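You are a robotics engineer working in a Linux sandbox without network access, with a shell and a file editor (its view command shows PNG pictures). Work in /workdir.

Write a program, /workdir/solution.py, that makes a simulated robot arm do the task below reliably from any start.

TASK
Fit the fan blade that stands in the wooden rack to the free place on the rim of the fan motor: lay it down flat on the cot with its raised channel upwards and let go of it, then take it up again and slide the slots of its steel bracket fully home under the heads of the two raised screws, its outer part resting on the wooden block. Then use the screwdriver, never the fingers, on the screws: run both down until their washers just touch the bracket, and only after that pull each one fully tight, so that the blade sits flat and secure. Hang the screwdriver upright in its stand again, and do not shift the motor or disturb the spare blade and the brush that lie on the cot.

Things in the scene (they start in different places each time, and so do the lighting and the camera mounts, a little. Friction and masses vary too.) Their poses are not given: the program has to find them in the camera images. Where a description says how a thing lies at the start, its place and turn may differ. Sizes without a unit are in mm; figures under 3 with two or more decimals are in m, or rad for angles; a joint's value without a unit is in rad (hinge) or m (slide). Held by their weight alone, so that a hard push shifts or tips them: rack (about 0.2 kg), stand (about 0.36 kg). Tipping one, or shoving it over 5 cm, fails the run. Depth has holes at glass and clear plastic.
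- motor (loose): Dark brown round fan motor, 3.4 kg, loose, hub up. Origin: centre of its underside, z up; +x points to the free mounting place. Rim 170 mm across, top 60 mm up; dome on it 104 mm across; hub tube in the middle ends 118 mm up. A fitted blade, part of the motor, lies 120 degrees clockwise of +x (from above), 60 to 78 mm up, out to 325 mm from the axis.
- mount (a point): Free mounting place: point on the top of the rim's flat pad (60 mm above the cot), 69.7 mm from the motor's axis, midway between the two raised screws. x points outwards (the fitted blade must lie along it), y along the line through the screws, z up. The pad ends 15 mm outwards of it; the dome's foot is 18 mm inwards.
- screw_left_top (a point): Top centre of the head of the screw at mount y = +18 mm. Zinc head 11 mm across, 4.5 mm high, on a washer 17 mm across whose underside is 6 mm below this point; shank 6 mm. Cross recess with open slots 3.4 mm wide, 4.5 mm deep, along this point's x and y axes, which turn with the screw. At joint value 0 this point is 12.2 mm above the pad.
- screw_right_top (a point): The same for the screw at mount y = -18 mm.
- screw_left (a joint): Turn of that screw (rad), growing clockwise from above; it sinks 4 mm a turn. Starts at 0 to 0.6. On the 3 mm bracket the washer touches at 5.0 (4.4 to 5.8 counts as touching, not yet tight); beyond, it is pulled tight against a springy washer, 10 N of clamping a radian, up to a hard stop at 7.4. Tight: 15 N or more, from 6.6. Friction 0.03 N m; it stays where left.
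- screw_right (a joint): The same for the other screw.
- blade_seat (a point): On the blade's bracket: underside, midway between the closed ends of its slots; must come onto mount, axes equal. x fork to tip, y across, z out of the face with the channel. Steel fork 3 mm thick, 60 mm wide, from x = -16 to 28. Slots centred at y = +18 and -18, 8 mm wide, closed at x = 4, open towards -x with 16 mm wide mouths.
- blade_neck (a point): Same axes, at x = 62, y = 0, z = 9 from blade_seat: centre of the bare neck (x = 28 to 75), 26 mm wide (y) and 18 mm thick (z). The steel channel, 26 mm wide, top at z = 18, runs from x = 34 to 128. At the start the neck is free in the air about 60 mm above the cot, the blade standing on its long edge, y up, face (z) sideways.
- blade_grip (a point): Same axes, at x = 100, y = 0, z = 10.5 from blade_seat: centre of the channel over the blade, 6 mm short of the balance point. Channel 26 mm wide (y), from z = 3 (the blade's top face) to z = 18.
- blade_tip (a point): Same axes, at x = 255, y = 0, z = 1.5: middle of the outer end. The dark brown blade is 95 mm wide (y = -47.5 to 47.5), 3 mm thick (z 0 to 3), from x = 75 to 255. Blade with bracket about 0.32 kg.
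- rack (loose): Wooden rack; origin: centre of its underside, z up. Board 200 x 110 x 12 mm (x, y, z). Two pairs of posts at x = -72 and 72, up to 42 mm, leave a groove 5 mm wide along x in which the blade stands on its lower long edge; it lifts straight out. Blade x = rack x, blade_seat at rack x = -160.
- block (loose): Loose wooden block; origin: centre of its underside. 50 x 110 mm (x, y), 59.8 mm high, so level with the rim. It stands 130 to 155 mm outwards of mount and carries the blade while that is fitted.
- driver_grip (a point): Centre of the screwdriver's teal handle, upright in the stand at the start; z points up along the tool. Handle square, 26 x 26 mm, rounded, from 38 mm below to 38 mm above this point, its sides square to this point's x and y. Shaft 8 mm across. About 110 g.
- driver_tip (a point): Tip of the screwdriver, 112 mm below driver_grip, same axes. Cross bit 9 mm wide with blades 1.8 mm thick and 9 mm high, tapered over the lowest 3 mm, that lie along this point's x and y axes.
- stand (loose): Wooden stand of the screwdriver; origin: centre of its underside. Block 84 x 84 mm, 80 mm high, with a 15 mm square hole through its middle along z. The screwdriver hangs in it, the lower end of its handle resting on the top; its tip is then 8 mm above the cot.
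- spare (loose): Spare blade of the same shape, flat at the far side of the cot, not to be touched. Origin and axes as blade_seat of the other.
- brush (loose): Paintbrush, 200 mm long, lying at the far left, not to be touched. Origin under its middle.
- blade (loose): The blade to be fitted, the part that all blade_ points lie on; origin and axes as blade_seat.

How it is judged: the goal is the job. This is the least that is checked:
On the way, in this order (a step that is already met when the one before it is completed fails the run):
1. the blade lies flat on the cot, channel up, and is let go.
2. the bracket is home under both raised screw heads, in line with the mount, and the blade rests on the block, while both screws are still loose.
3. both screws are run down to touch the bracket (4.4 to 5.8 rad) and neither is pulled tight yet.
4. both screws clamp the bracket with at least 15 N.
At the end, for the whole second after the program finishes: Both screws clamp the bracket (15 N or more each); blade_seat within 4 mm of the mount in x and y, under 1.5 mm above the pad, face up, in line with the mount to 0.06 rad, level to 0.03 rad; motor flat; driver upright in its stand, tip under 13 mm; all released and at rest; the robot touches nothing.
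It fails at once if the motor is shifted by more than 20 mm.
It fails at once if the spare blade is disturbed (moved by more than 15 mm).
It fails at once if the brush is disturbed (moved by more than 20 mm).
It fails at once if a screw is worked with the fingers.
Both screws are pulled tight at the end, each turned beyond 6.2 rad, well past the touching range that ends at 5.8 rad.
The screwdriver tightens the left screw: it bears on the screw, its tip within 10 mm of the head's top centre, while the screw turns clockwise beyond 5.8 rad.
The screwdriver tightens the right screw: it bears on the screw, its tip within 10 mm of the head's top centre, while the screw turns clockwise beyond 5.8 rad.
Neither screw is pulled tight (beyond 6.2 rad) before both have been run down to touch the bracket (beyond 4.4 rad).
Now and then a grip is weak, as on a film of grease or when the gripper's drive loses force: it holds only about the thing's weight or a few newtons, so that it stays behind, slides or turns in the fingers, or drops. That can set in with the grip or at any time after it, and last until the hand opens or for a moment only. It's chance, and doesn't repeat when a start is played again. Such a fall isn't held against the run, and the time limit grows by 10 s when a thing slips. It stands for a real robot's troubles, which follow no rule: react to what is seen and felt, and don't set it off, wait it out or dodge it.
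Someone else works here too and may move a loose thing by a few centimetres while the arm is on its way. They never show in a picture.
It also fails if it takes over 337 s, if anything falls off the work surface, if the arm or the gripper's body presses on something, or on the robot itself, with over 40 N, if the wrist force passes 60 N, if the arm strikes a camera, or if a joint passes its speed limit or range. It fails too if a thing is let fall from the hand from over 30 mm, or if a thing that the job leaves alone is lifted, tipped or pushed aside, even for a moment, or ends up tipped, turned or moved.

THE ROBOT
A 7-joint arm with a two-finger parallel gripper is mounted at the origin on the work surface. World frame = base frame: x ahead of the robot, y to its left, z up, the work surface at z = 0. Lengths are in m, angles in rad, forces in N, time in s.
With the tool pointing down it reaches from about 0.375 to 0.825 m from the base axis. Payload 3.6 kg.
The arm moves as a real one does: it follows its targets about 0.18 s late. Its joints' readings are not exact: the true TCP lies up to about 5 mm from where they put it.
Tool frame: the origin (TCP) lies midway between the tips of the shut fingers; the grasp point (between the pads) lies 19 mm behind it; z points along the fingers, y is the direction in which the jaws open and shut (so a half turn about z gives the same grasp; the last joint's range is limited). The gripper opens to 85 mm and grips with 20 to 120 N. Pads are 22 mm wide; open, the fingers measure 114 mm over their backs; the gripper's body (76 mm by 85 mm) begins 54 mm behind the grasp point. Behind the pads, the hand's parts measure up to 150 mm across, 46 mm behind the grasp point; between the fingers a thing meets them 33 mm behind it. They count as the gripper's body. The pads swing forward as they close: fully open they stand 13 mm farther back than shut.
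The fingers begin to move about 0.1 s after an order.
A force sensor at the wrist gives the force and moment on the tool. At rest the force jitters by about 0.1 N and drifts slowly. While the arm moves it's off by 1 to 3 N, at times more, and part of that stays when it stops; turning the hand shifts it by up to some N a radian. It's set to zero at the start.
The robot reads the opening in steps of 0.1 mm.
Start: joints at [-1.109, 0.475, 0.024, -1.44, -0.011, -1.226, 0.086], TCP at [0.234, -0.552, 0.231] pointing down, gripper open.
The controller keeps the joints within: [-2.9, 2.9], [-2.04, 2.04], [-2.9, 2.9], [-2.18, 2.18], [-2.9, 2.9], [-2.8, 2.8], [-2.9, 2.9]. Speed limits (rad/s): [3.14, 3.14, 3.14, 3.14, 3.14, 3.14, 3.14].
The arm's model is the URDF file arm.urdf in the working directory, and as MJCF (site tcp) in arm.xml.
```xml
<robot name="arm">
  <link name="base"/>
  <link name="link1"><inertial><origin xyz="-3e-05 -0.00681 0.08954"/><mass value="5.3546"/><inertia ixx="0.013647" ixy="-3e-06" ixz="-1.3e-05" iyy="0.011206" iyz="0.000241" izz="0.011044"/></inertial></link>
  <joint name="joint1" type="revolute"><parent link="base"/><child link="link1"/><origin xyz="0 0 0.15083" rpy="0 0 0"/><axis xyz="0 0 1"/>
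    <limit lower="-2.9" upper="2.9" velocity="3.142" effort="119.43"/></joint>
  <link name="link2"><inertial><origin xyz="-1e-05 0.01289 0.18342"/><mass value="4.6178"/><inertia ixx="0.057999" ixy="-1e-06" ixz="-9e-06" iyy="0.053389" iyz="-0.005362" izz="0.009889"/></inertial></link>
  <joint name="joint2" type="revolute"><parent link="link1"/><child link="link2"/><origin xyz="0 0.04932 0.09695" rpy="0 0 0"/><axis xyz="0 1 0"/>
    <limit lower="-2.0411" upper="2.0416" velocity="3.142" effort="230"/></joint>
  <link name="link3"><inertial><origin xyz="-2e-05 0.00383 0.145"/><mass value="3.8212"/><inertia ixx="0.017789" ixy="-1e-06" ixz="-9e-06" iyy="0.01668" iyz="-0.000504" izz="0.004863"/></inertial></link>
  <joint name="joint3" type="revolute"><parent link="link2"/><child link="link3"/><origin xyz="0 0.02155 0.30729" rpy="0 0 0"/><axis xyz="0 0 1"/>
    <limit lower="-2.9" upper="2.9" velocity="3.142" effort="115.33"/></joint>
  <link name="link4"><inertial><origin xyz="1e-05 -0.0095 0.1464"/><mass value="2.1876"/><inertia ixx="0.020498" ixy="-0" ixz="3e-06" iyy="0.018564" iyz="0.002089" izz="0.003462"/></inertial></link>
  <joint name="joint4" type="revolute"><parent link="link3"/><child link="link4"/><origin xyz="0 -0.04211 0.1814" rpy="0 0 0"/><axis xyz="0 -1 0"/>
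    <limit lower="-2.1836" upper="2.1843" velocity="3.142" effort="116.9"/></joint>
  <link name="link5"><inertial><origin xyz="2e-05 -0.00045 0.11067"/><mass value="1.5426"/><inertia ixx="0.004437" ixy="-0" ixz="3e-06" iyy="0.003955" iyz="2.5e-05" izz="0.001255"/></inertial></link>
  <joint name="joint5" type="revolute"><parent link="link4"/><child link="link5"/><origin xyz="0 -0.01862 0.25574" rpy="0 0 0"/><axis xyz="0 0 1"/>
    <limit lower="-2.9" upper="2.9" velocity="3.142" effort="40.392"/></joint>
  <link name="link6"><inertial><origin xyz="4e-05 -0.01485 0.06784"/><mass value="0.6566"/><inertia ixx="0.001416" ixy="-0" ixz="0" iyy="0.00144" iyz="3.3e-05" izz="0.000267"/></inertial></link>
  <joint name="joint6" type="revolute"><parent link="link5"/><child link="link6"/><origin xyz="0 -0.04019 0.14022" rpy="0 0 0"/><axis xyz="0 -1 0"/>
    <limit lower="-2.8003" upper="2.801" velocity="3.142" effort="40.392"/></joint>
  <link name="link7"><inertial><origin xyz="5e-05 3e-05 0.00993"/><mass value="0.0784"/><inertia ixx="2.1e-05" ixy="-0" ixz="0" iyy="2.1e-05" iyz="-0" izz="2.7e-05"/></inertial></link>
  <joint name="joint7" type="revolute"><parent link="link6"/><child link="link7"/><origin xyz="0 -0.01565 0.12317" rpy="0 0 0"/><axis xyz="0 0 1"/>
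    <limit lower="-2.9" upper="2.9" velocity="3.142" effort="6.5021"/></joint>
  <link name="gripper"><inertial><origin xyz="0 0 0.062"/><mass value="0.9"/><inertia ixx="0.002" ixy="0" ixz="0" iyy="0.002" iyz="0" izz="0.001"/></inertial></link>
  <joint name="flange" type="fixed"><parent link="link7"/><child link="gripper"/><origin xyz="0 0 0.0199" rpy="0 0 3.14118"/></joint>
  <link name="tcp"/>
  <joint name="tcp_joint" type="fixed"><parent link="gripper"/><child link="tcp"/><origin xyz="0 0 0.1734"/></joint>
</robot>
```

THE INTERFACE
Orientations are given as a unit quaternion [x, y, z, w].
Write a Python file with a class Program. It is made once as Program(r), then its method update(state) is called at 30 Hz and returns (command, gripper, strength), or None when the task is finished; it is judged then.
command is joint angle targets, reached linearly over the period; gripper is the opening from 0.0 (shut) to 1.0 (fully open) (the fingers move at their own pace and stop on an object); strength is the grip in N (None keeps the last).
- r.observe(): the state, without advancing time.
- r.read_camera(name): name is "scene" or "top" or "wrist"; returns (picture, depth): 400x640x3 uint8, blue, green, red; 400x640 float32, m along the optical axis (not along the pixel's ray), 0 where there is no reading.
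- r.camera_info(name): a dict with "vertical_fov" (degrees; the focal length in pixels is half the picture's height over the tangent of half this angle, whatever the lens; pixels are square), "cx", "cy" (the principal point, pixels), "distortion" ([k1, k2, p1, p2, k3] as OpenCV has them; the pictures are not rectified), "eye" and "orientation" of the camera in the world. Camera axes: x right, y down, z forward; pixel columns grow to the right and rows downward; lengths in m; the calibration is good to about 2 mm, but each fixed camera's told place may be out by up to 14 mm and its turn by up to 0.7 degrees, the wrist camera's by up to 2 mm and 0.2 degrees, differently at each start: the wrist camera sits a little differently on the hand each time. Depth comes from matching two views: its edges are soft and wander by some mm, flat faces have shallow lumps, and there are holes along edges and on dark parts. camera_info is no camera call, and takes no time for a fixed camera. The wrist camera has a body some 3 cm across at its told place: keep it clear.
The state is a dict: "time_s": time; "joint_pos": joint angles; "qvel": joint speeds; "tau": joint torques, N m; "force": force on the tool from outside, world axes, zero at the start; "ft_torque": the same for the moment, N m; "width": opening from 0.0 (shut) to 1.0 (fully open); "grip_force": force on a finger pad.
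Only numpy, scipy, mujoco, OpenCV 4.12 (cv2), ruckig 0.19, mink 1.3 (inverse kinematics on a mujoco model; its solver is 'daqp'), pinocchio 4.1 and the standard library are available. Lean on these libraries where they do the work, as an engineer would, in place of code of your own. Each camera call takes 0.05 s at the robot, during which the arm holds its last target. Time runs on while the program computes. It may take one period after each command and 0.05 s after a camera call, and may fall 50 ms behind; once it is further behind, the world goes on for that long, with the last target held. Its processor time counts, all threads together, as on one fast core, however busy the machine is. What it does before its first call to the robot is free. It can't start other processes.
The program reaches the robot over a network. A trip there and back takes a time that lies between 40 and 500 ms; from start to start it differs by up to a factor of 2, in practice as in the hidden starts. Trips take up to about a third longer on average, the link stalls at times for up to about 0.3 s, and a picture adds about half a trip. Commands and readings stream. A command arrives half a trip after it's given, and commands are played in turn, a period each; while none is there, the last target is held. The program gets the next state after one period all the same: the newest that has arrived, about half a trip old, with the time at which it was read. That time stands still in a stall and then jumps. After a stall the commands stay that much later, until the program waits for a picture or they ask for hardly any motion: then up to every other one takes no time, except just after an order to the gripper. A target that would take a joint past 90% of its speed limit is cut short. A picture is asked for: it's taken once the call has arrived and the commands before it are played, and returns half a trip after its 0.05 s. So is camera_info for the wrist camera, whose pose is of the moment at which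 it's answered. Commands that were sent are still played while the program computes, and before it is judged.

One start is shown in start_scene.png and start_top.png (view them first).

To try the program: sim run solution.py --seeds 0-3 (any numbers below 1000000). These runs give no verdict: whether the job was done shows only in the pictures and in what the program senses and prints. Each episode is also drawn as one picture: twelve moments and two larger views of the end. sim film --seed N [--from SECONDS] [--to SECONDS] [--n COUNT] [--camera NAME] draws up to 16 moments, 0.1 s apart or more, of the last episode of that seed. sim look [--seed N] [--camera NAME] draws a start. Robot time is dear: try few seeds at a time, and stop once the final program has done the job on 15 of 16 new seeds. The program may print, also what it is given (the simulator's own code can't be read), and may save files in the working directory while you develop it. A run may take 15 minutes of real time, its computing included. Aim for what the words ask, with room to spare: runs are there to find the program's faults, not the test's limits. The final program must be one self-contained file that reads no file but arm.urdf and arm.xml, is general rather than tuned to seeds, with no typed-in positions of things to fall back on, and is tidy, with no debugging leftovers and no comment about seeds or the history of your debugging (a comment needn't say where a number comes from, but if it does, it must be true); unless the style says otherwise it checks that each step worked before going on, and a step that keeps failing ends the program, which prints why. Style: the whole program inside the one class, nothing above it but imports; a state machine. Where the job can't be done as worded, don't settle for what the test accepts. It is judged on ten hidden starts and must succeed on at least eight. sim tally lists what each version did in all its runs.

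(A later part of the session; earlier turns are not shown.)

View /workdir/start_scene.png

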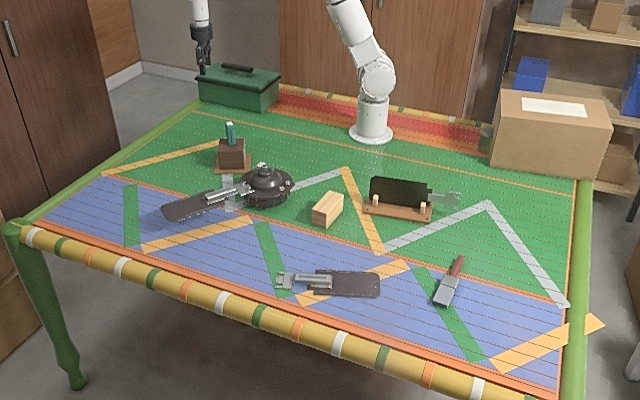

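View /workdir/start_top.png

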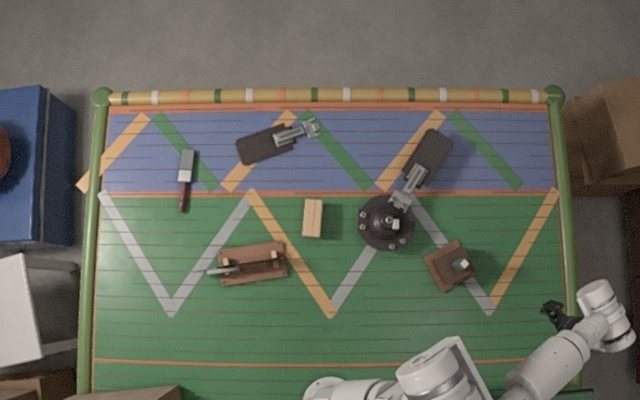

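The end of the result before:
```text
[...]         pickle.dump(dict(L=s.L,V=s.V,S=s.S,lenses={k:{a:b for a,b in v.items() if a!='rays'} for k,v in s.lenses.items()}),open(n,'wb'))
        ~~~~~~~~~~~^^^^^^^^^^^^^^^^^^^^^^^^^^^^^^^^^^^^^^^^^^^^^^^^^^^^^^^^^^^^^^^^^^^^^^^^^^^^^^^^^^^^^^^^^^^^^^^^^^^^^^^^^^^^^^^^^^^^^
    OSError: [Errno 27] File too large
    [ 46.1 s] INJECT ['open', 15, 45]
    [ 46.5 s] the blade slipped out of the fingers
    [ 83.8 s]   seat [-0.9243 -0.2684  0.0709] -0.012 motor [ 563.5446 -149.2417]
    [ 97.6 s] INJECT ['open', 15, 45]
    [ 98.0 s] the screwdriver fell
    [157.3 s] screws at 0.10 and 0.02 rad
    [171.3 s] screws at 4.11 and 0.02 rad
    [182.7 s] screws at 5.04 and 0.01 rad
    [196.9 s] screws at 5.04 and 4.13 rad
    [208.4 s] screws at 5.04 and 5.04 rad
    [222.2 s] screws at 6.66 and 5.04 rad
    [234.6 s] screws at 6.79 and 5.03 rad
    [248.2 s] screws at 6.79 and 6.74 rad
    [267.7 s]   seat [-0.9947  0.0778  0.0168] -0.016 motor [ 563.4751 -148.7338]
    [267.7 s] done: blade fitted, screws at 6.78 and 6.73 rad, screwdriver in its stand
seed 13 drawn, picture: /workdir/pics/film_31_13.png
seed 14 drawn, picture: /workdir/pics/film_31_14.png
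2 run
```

```bash
cd /workdir; wc solution.py; sed -n 1,480p solution.py
```

```bash
cd /workdir; sed -n 481,900p solution.py
```

```bash
cd /workdir; sed -n 901,1400p solution.py; sim tally
```

```text
 1301  7115 67430 solution.py
from collections import Counter, deque
from itertools import chain
from types import SimpleNamespace

import cv2
import mink
import mujoco
import numpy as np
import ruckig
from scipy import ndimage, optimize
from scipy.spatial.transform import Rotation


class Program:
    """Fits the fan blade to the motor and screws it down.

    A state machine: every state_* method is a generator that yields once per control period and
    returns the name of the next state. Poses are 4 x 4 matrices in the frame given by the joint
    readings; heights are measured from the cot as the same picture shows it. Units: m, rad, N, s.
    """

    PERIOD = 1 / 30
    MAX_TRIES = 4
    MAX_PULLS = 6

    # Map of the cot
    CELL = 0.005
    GRID_HALF = 200

    # Arm and hand
    JAW_SPAN = 0.085
    PAD_WIDTH = 0.022
    GRIP = 65.0
    CRUISE_HEIGHT = 0.23
    WRIST_RANGE = 2.8
    ARM_STIFFNESS = 6000.0
    FEEL_SPEED = 0.004  # a touch is felt about half a second late, and the arm is stiff
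    FRICTION_LAG = np.array([0, 0.0065, 0, 0.004, 0, 0.001, 0])  # a joint's lag when it reverses

    # Blade and rack
    BLADE_WIDTH = 0.095
    BLADE_THICKNESS = 0.003
    BALANCE_X = 0.106
    CHANNEL_X = 0.081
    CHANNEL_LENGTH = 0.094
    CHANNEL_WIDTH = 0.026
    CHANNEL_TOP = 0.018
    RACK_BOARD = 0.012
    PINCH_DEPTH = 0.019
    LEAN = np.radians(33)  # flat enough for the blade not to skid, steep enough for the hand to clear the cot
    SLIDE_START = 0.028  # the fork's tips are over the pad but short of the washers

    # Motor and screws
    MOUNT_RADIUS = 0.0697
    PAD_HEIGHT = 0.060
    SCREW_Y = (0.018, -0.018)
    SCREW_TOP = 0.0122
    RECESS_DEPTH = 0.0045
    SINK_PER_RAD = 0.004 / (2 * np.pi)
    TOUCH_TURN = 5.05
    TIGHT_GOAL = 6.9
    TIGHT_ENOUGH = 6.7
    FREE_LAG = 0.32  # how far a free-running screw trails the bit
    TORQUE_PER_RAD = 0.13
    TIGHT_THRUST = 30.0
    TIGHT_RATE = 2.2  # leaves the last joint room to spring forward when the bit slips

    # Screwdriver and stand
    STAND_HEIGHT = 0.080
    HANDLE_WIDTH = 0.026
    HANDLE_TO_TIP = 0.112
    CAP_HEIGHT = 0.160
    HANGING_TIP = 0.008
    TIP_REACH = 0.108
    TIP_CRUISE = 0.145

    def __init__(self, r):
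        self.robot = r
        model = mujoco.MjModel.from_xml_path("arm.xml")
        self.arm = mink.Configuration(model)
        self.tcp_task = mink.FrameTask("tcp", "site", position_cost=1.0, orientation_cost=0.5)
        self.elbow_task = mink.PostureTask(model, cost=[0, 0, 0.005, 0, 0, 0, 0])
        self.elbow_task.set_target(np.zeros(7))
        self.limits = [mink.ConfigurationLimit(model, min_distance_from_limits=0.03)]

        self.readings = deque(maxlen=10)
        self.command = None
        self.opening = self.JAW_SPAN
        self.force_zero = np.zeros(3)
        self.tries = Counter()
        self.machine = self.run("survey")

        self.lenses = {}
        self.camera_in_hand = None
        self.occupied = self.towering = self.other_blades = None
        self.mount = self.stand = self.site = None
        self.blade = self.blade_in_hand = None
        self.tip_in_hand = self.tip_as_seen = None
        self.laid_flat = self.tight = False
        self.turns = np.full(2, 0.3)
        self.screw = 0

    # ------------------------------------------------------------------ state machine

    def update(self, state):
        self.readings.append(state)
        if self.command is None:
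            self.command = np.array(state["joint_pos"])
        try:
            next(self.machine)
        except StopIteration:
            return None
        return self.command.copy(), self.opening / self.JAW_SPAN, self.GRIP

    def run(self, state):
        try:
            while state != "done":
                self.say(state)
                state = yield from getattr(self, "state_" + state)()
            self.say(f"done: blade fitted, screws at {self.turns[0]:.2f} and {self.turns[1]:.2f} rad, "
                     "screwdriver in its stand")
        except RuntimeError as reason:
            self.say(f"gave up in {state}: {reason}")

    def retry(self, reason, state):
        """Names the state that deals with a failure; ends the program if it keeps coming back."""
        self.tries[reason] += 1
        if self.tries[reason] >= self.MAX_TRIES:
            raise RuntimeError(f"{reason} ({self.MAX_TRIES} times)")
        self.say(reason)
        return state

    def say(self, text):
        print(f"[{self.readings[-1]['time_s']:5.1f} s] {text}")

    # ------------------------------------------------------------------ states: getting ready

    def state_survey(self):
        """Gets the rough layout from the top camera."""
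        yield from self.wait(0.4)
        self.lenses = {name: self.robot.camera_info(name) for name in ("top", "wrist")}
        self.camera_in_hand = np.linalg.inv(self.hand()) @ self.told_pose("wrist")
        if not self.find_layout(self.take_view("top")):
            return self.retry("motor, stand or rack not seen from above", "survey")
        return "calibrate"

    def state_calibrate(self):
        """Sees the screws from opposite sides, which gives the wrist camera's offset on the hand."""
        yaw = self.yaw_of(self.mount)
        seen = []
        for height, heading in ((0.20, yaw + np.pi), (0.16, yaw + np.pi), (0.16, yaw)):
            above = seen[0] if seen else self.mount[:2, 3]
            yield from self.travel(self.down(above, height, heading))
            view = yield from self.look()
            self.mount[2, 3] = view.cot(above) + self.PAD_HEIGHT
            if not self.find_screws(view):
                return self.retry("the raised screws are not in sight", "calibrate")
            seen.append(self.mount[:2, 3].copy())
        error = np.append((seen[2] - seen[1]) / 2, 0)
        if np.linalg.norm(error) > 0.006:
            return self.retry("the two views of the screws disagree", "calibrate")
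        self.camera_in_hand[:3, 3] -= view.hand[:3, :3].T @ error
        self.mount[:3, 3] -= error
        return "take_from_rack"

    # ------------------------------------------------------------------ states: blade

    def state_take_from_rack(self):
        """Pinches the standing blade's upper edge over its balance point and tests the grip."""
        self.opening = self.JAW_SPAN
        for height in (0.27, 0.14):
            yaw = self.easiest_yaw(self.blade[:2, 3], self.yaw_of(self.blade), np.pi)
            yield from self.travel(self.down(self.at(self.blade, 0.12)[:2], height, yaw))
            view = yield from self.look()
            if not self.find_standing_blade(view):
                return self.retry("the blade is not in sight in the rack", "search_blade")
        pinch = self.at(self.blade, self.BALANCE_X, self.BLADE_WIDTH / 2 - self.PINCH_DEPTH,
                        self.BLADE_THICKNESS / 2)
        grasp = self.down(pinch[:2], pinch[2], yaw + self.wrap(self.yaw_of(self.blade) - yaw, np.pi))
        self.blade_in_hand = np.linalg.inv(grasp) @ self.blade
        self.site = self.choose_site()
        if not (yield from self.pick(grasp, 0.06, 0.035, self.BLADE_THICKNESS, 2.0)):
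            return self.retry("the blade did not come out of the rack", "take_from_rack")
        return "carry_to_site"

    def state_carry_to_site(self):
        """Lifts the blade out and stands it on the cot on its lower edge, leaning channel up."""
        leaning = self.leaning(self.site, self.LEAN) @ np.linalg.inv(self.blade_in_hand)
        way = (self.raised(self.target(), 0.06), self.raised(leaning, 0.08), self.raised(leaning, 0.009))
        if not (yield from self.carry(way, self.BLADE_THICKNESS)):
            return self.blade_lost()
        yield from self.tare()
        touch = yield from self.feel(self.raised(leaning, -0.006), 1.2)
        if not self.holds(self.BLADE_THICKNESS):
            return self.blade_lost()
        if touch is None:
            return self.retry("the blade's edge did not meet the cot", "carry_to_site")
        return "lay_down"

    def state_lay_down(self):
        """Opens the hand, lowers the blade's upper edge on the lower finger and tips it off."""
        leaning = self.leaning(self.site, self.LEAN)
        start = leaning @ np.linalg.inv(self.blade_in_hand)
        upwards = start[:3, 1] * np.sign(start[2, 1])
        for self.opening in np.linspace(self.BLADE_THICKNESS, self.JAW_SPAN, 54):
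            to_tcp = upwards * self.opening / 2 + start[:3, 2] * self.pad_setback(self.opening)
            opened = self.shifted(start, to_tcp - upwards * self.BLADE_THICKNESS / 2)
            yield from self.step(opened)

        edge = (self.BALANCE_X, self.BLADE_WIDTH / 2)
        lowest = np.arcsin((self.PINCH_DEPTH * np.sin(self.LEAN) + 0.011) / self.BLADE_WIDTH)
        for share in self.profile(0.8, 2.0):
            lowered = self.leaning(self.site, self.LEAN + share * (lowest - self.LEAN))
            yield from self.step(self.shifted(opened, self.at(lowered, *edge) - self.at(leaning, *edge)))

        fingertip = self.frame(self.target()[:3, 3] - to_tcp, self.yaw_of(self.site))
        hand_on_fingertip = np.linalg.inv(fingertip) @ self.target()
        for share in self.profile(0.6, 1.5):
            steeper = self.frame((0, 0.02 * share ** 2, -0.003 * share), roll=share * (np.radians(80) - self.LEAN))
            yield from self.step(fingertip @ steeper @ hand_on_fingertip)
        yield from self.rise(0.07)
        self.blade = self.site
        return "take_by_channel"

    def state_search_blade(self):
        """Looks from high up for a blade that is not where it should be."""
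        self.opening = self.JAW_SPAN
        for view_pose in self.search_poses(self.at(self.blade, self.BALANCE_X)):
            yield from self.travel(view_pose)
            view = yield from self.look()
            if not self.laid_flat and self.find_standing_blade(view):
                return "take_from_rack"
            if self.find_lying_blade(view):
                return "take_by_channel"
        raise RuntimeError("the blade is neither in the rack nor lying channel up nearby")

    def state_take_by_channel(self):
        """Checks that the blade lies channel up, then grips it at its balance point."""
        self.opening = self.JAW_SPAN
        hand_on_blade = self.down((self.BALANCE_X - 0.002, 0), 0.006, np.pi)
        for height in (0.12, 0.05):
            yield from self.travel(self.backed(self.blade @ hand_on_blade, height))
            view = yield from self.look()
            if not self.find_lying_blade(view):
                return self.retry("the blade does not lie where it should", "search_blade")
        middle = self.at(self.blade, self.BALANCE_X)
        self.laid_flat |= middle[2] - view.cot(middle[:2]) < 0.002
        self.blade_in_hand = np.linalg.inv(hand_on_blade)
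        x, y, z = self.seat_offset()[:3, 3]
        under_washers = x < self.SLIDE_START - 0.002 and np.hypot(x, y) < 0.03 and z < 0.005
        lift = 0.0 if under_washers else 0.012
        if not (yield from self.pick(self.blade @ hand_on_blade, 0.055, 0.025, self.CHANNEL_WIDTH, 2.0, lift)):
            return self.retry("the blade did not come up with the hand", "take_by_channel")
        if under_washers:
            drawn_out = self.shifted(self.target(), (self.SLIDE_START - x) * self.blade[:3, 0])
            yield from self.move(self.raised(drawn_out, 0.002), 0.012)
            yield from self.lift_off(0.012)
        return "carry_to_mount" if self.laid_flat else "put_on_cot"

    def state_put_on_cot(self):
        """Lays down flat a blade that fell on to something before it had lain on the cot."""
        lying = self.site @ np.linalg.inv(self.blade_in_hand)
        way = (self.raised(self.target(), 0.06), self.raised(lying, 0.09), self.raised(lying, 0.008))
        if not (yield from self.carry(way, self.CHANNEL_WIDTH)):
            return self.blade_lost()
        yield from self.tare()
        yield from self.feel(self.raised(lying, -0.005), 1.5)
        yield from self.let_go(0.055, 0.05)
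        self.blade = self.site
        return "take_by_channel"

    def state_carry_to_mount(self):
        """Brings the fork beside the screws for a fresh look at them and at the blade in the hand."""
        beside = self.hand_for_seat(0.04, 0.075, 0.045)
        way = (self.raised(self.target(), max(beside[2, 3] - self.target()[2, 3], 0.03)), beside,
               self.hand_for_seat(-0.025, 0.075, 0.045))
        if not (yield from self.carry(way, self.CHANNEL_WIDTH)):
            return self.blade_lost()
        view = yield from self.look()
        if not self.find_blade_in_hand(view):
            return self.retry("the blade is not in sight in the hand", "carry_to_mount")
        if not self.find_screws(view):
            yield from self.rise(0.18)
            if not self.find_screws((yield from self.look())):
                return self.retry("the raised screws are not in sight", "carry_to_mount")
        way = (self.hand_for_seat(self.SLIDE_START, 0, 0.035), self.hand_for_seat(self.SLIDE_START, 0, 0.006))
        if not (yield from self.carry(way, self.CHANNEL_WIDTH)):
            return self.blade_lost()
        return "slide_home"

    def state_slide_home(self):
        """Feels for the pad's height, slides the fork in between pad and washers, and lets go."""
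        def blocked():
            return self.force() @ self.mount[:3, 0] > 3 or not self.firm(self.CHANNEL_WIDTH)

        start = self.SLIDE_START
        self.find_blade_in_hand((yield from self.look()))
        yield from self.move(self.hand_for_seat(start, 0, 0.006), 0.02, 0.2)
        yield from self.tare()
        touch = yield from self.feel(self.hand_for_seat(start, 0, -0.004), 1.5)
        if touch is not None and self.firm(self.CHANNEL_WIDTH):
            level = touch[2, 3] - self.hand_for_seat(start, 0, 0)[2, 3] + 0.0015
            yield from self.lift_off(0.012)
            yield from self.settle()
            yield from self.move(self.hand_for_seat(start + 0.001, 0, level), 0.015)
            yield from self.settle()
            yield from self.move(self.hand_for_seat(start - 0.001, 0, level), 0.01)  # takes up the joints' friction
            yield from self.tare()
            if abs(self.hand()[2, 3] - self.target()[2, 3]) > 0.001:
                yield from self.lift_off(0.012)
                return self.retry("the fork did not come to the sliding height", "slide_home")
            if not (yield from self.move(self.hand_for_seat(0.003, 0, level), 0.008, until=blocked)):
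                yield from self.move(self.hand_for_seat(-0.007, 0, level), 0.0025, until=blocked)
            stop = self.hand()
            yield from self.move(stop, 0.02)
            yield from self.feel(self.raised(stop, -0.003), 1.5)
        if not self.holds(self.CHANNEL_WIDTH):
            yield from self.lift_off(0.03)
        yield from self.let_go(0.05, 0.04)
        return "check_fit"

    def state_push_home(self):
        """Pushes a blade that lies in line but short of home, with the fingers behind its channel."""
        hand_on_blade = self.down((self.CHANNEL_X + self.CHANNEL_LENGTH / 2 + self.PAD_WIDTH / 2, 0), 0.008, np.pi)
        behind = self.blade @ self.frame((0.006, 0, 0)) @ hand_on_blade
        self.opening = 0.008
        yield from self.move(self.raised(behind, 0.03))
        yield from self.move(behind, 0.03)
        yield from self.tare()
        yield from self.move(self.mount @ self.frame((-0.007, 0, 0)) @ hand_on_blade, self.FEEL_SPEED,
                             until=lambda: self.force() @ self.mount[:3, 0] > 5)
        yield from self.move(self.shifted(self.target(), 0.012 * self.mount[:3, 0]), 0.03)
        yield from self.rise(0.04)
        return "check_fit"

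    def state_check_fit(self):
        """Checks in a picture that the blade lies home under the washers, level and in line."""
        self.opening = self.JAW_SPAN
        yield from self.travel(self.down(self.at(self.mount, 0.055, -0.005)[:2], 0.16, self.yaw_of(self.mount)))
        view = yield from self.look()
        self.blade = self.mount
        screws_in_sight = self.find_screws(view)
        if not self.find_lying_blade(view):
            return self.retry("the blade is not in sight on the motor", "check_fit" if self.tight else "search_blade")
        offset = self.seat_offset()
        x, y, z = offset[:3, 3]
        short, askew = (0.003, 0.05) if self.tight else (0.001, 0.033)
        in_line = (screws_in_sight and -0.004 < x < self.SLIDE_START + 0.002 and abs(y) < 0.0035 and abs(z) < 0.0025
                   and abs(self.yaw_of(offset)) < askew and np.linalg.norm(offset[:2, 2]) < 0.03)
        if in_line and x < short:
            return "done" if self.tight else "take_driver"
        if self.tight:
            return self.retry("the tightened blade is out of place", "check_fit")
        reason = "the bracket is not home"
        return self.retry(reason, "push_home" if in_line and self.tries[reason] != 1 else "take_by_channel")

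    def blade_lost(self):
        self.blade = self.hand() @ self.blade_in_hand
        return self.retry("the blade slipped out of the fingers", "search_blade")

    # ------------------------------------------------------------------ states: screws

    def state_take_driver(self):
        """Checks that the screwdriver hangs in its stand; takes it out unless the screws are tight."""
        self.opening = self.JAW_SPAN
        handle = self.stand
        for height in (0.25, 0.19):
            yaw = self.easiest_yaw(handle[:2, 3], self.yaw_of(handle), np.pi / 2)
            yield from self.travel(self.down(handle[:2, 3], height, yaw))
            view = yield from self.look()
            if not self.find_stand(view):
                return self.retry("the stand is not in sight", "take_driver")
            handle = self.find_hanging_driver(view)
            if handle is None:
                return self.retry("the screwdriver does not hang in its stand", "search_driver")
            if self.tight:
                return "check_fit"
        self.tip_in_hand = self.frame((0, 0, self.TIP_REACH))
        grasp = self.hand_for_tip((*handle[:2, 3], self.stand[2, 3] + self.HANGING_TIP),
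                                  yaw + self.wrap(self.yaw_of(handle) - yaw, np.pi / 2))
        if not (yield from self.pick(grasp, 0.07, 0.055, self.HANDLE_WIDTH, 0.4)):
            return self.retry("the screwdriver did not come up with the hand", "take_driver")
        self.tip_as_seen = self.find_driver_in_hand((yield from self.look()))
        if self.tip_as_seen is None or (np.abs(self.tip_as_seen - self.tip_in_hand)[:3, 3] > 0.005).any():
            yield from self.feel(grasp, 1.5)
            yield from self.let_go(0.07, 0.07)
            return self.retry("the screwdriver sits askew in the fingers", "take_driver")
        return "carry_driver"

    def state_carry_driver(self):
        """Carries the screwdriver over the motor and gauges its length by touching the bracket."""
        yaw = self.yaw_of(self.mount)
        spot = self.at(self.mount, 0.004, 0, self.BLADE_THICKNESS)
        way = (self.raised(self.target(), 0.125), self.raised(self.hand_for_tip(spot, yaw), 0.08),
               self.raised(self.hand_for_tip(spot, yaw), 0.045))
        if not (yield from self.carry(way, self.HANDLE_WIDTH)):
            return self.driver_slipped()
        view = yield from self.look()
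        if not self.driver_unmoved(view):
            return self.driver_slipped()
        if not self.find_screws(view):
            return self.retry("the screws are not in sight", "carry_driver")
        on_bracket = self.hand_for_tip(self.at(self.mount, 0.004, 0, self.BLADE_THICKNESS), yaw)
        yield from self.move(self.raised(on_bracket, 0.005), 0.08)
        yield from self.tare()
        touch = yield from self.feel(self.raised(on_bracket, -0.006), 2.0)
        yield from self.lift_off(0.022)
        if touch is None:
            return self.driver_slipped()
        self.tip_in_hand[2, 3] += touch[2, 3] - on_bracket[2, 3]
        return "inspect_screws"

    def state_inspect_screws(self):
        """Reads both screws' turns from a picture and decides what comes next."""
        yield from self.move(self.hand_for_tip(self.at(self.mount, z=0.030), self.yaw_of(self.mount)), spin=2.2)
        view = yield from self.look()
        screws_in_sight = self.find_screws(view)
        if not self.driver_unmoved(view):
            return self.driver_slipped()
        if not screws_in_sight:
            return self.retry("the screws are not in sight", "inspect_screws")
        self.say(f"screws at {self.turns[0]:.2f} and {self.turns[1]:.2f} rad")
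        for enough, state in ((self.TOUCH_TURN - 0.15, "run_down"), (self.TIGHT_ENOUGH, "tighten")):
            if self.turns.min() < enough:
                self.screw = int(np.argmax(self.turns < enough))
                return state
        self.tight = True
        return "hang_driver"

    def state_run_down(self):
        """Turns the screw until its washer touches, or as far as the wrist allows."""
        before = self.turns[self.screw]
        wanted = self.TOUCH_TURN - before + self.FREE_LAG
        if not (yield from self.seat_bit(wanted)):
            return self.bit_missed()
        start, seated = self.target(), self.hand()
        stroke = min(wanted, self.WRIST_RANGE - self.command[6])
        for share in self.profile(1.4 / stroke, 4.0 / stroke):
            turned = max(share * stroke - self.FREE_LAG, 0)
            yield from self.step(start @ self.frame((0, 0, turned * self.SINK_PER_RAD), share * stroke))
            if not (self.firm(self.HANDLE_WIDTH) and 0.5 < self.force()[2] < 25):
                break
        yield from self.wait(0.3)
        yield from self.twist(-self.FREE_LAG, 1.5)
        yield from self.wait(0.2)
        sunk = (seated[2, 3] - self.hand()[2, 3]) / self.SINK_PER_RAD
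        yield from self.lift_off(0.022)
        self.turns[self.screw] += min(turned - 0.2, sunk + 0.4)
        if share < 0.99 or sunk < turned - 1.0:
            return self.retry("the screw did not follow the bit", "inspect_screws")
        return "inspect_screws"

    def state_tighten(self):
        """Leans on the screw and spins it on until the bit slips round into the next slots.

        The recess, not the hard stop, limits the torque, and a brisk stroke gets farther than a slow one.
        """
        before = self.turns[self.screw]
        self.tries["tighten", self.screw] += 1
        if self.tries["tighten", self.screw] > self.MAX_PULLS:
            raise RuntimeError(f"a screw does not get tight: it stays at {before:.2f} rad")
        stroke = self.TIGHT_GOAL - before + np.pi / 2
        if not (yield from self.seat_bit(stroke)):
            return self.bit_missed()
        for _ in range(2):
            yield from self.lean_on(self.TIGHT_THRUST)
        if self.firm(self.HANDLE_WIDTH) and self.force()[2] > self.TIGHT_THRUST / 2:
            torques = []
            for _ in chain(self.twist(stroke, self.TIGHT_RATE), self.settle(0.7)):
                torques.append(self.mean("ft_torque")[2])
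                yield
            # The picture gives the turn only up to quarter turns; the torque tells which quarter it is.
            pulled = (max(torques) - min(torques[0], torques[-1]) - 0.04) / self.TORQUE_PER_RAD
            self.turns[self.screw] = np.clip(self.TOUCH_TURN + pulled, before, self.TIGHT_GOAL)
        yield from self.lift_off(0.026)
        return "inspect_screws"

    def lean_on(self, thrust):
        """Presses down towards this force, a little inwards so that the arm's give causes no side load."""
        sink = np.clip((thrust - self.force()[2]) / self.ARM_STIFFNESS, 0, 0.003)
```

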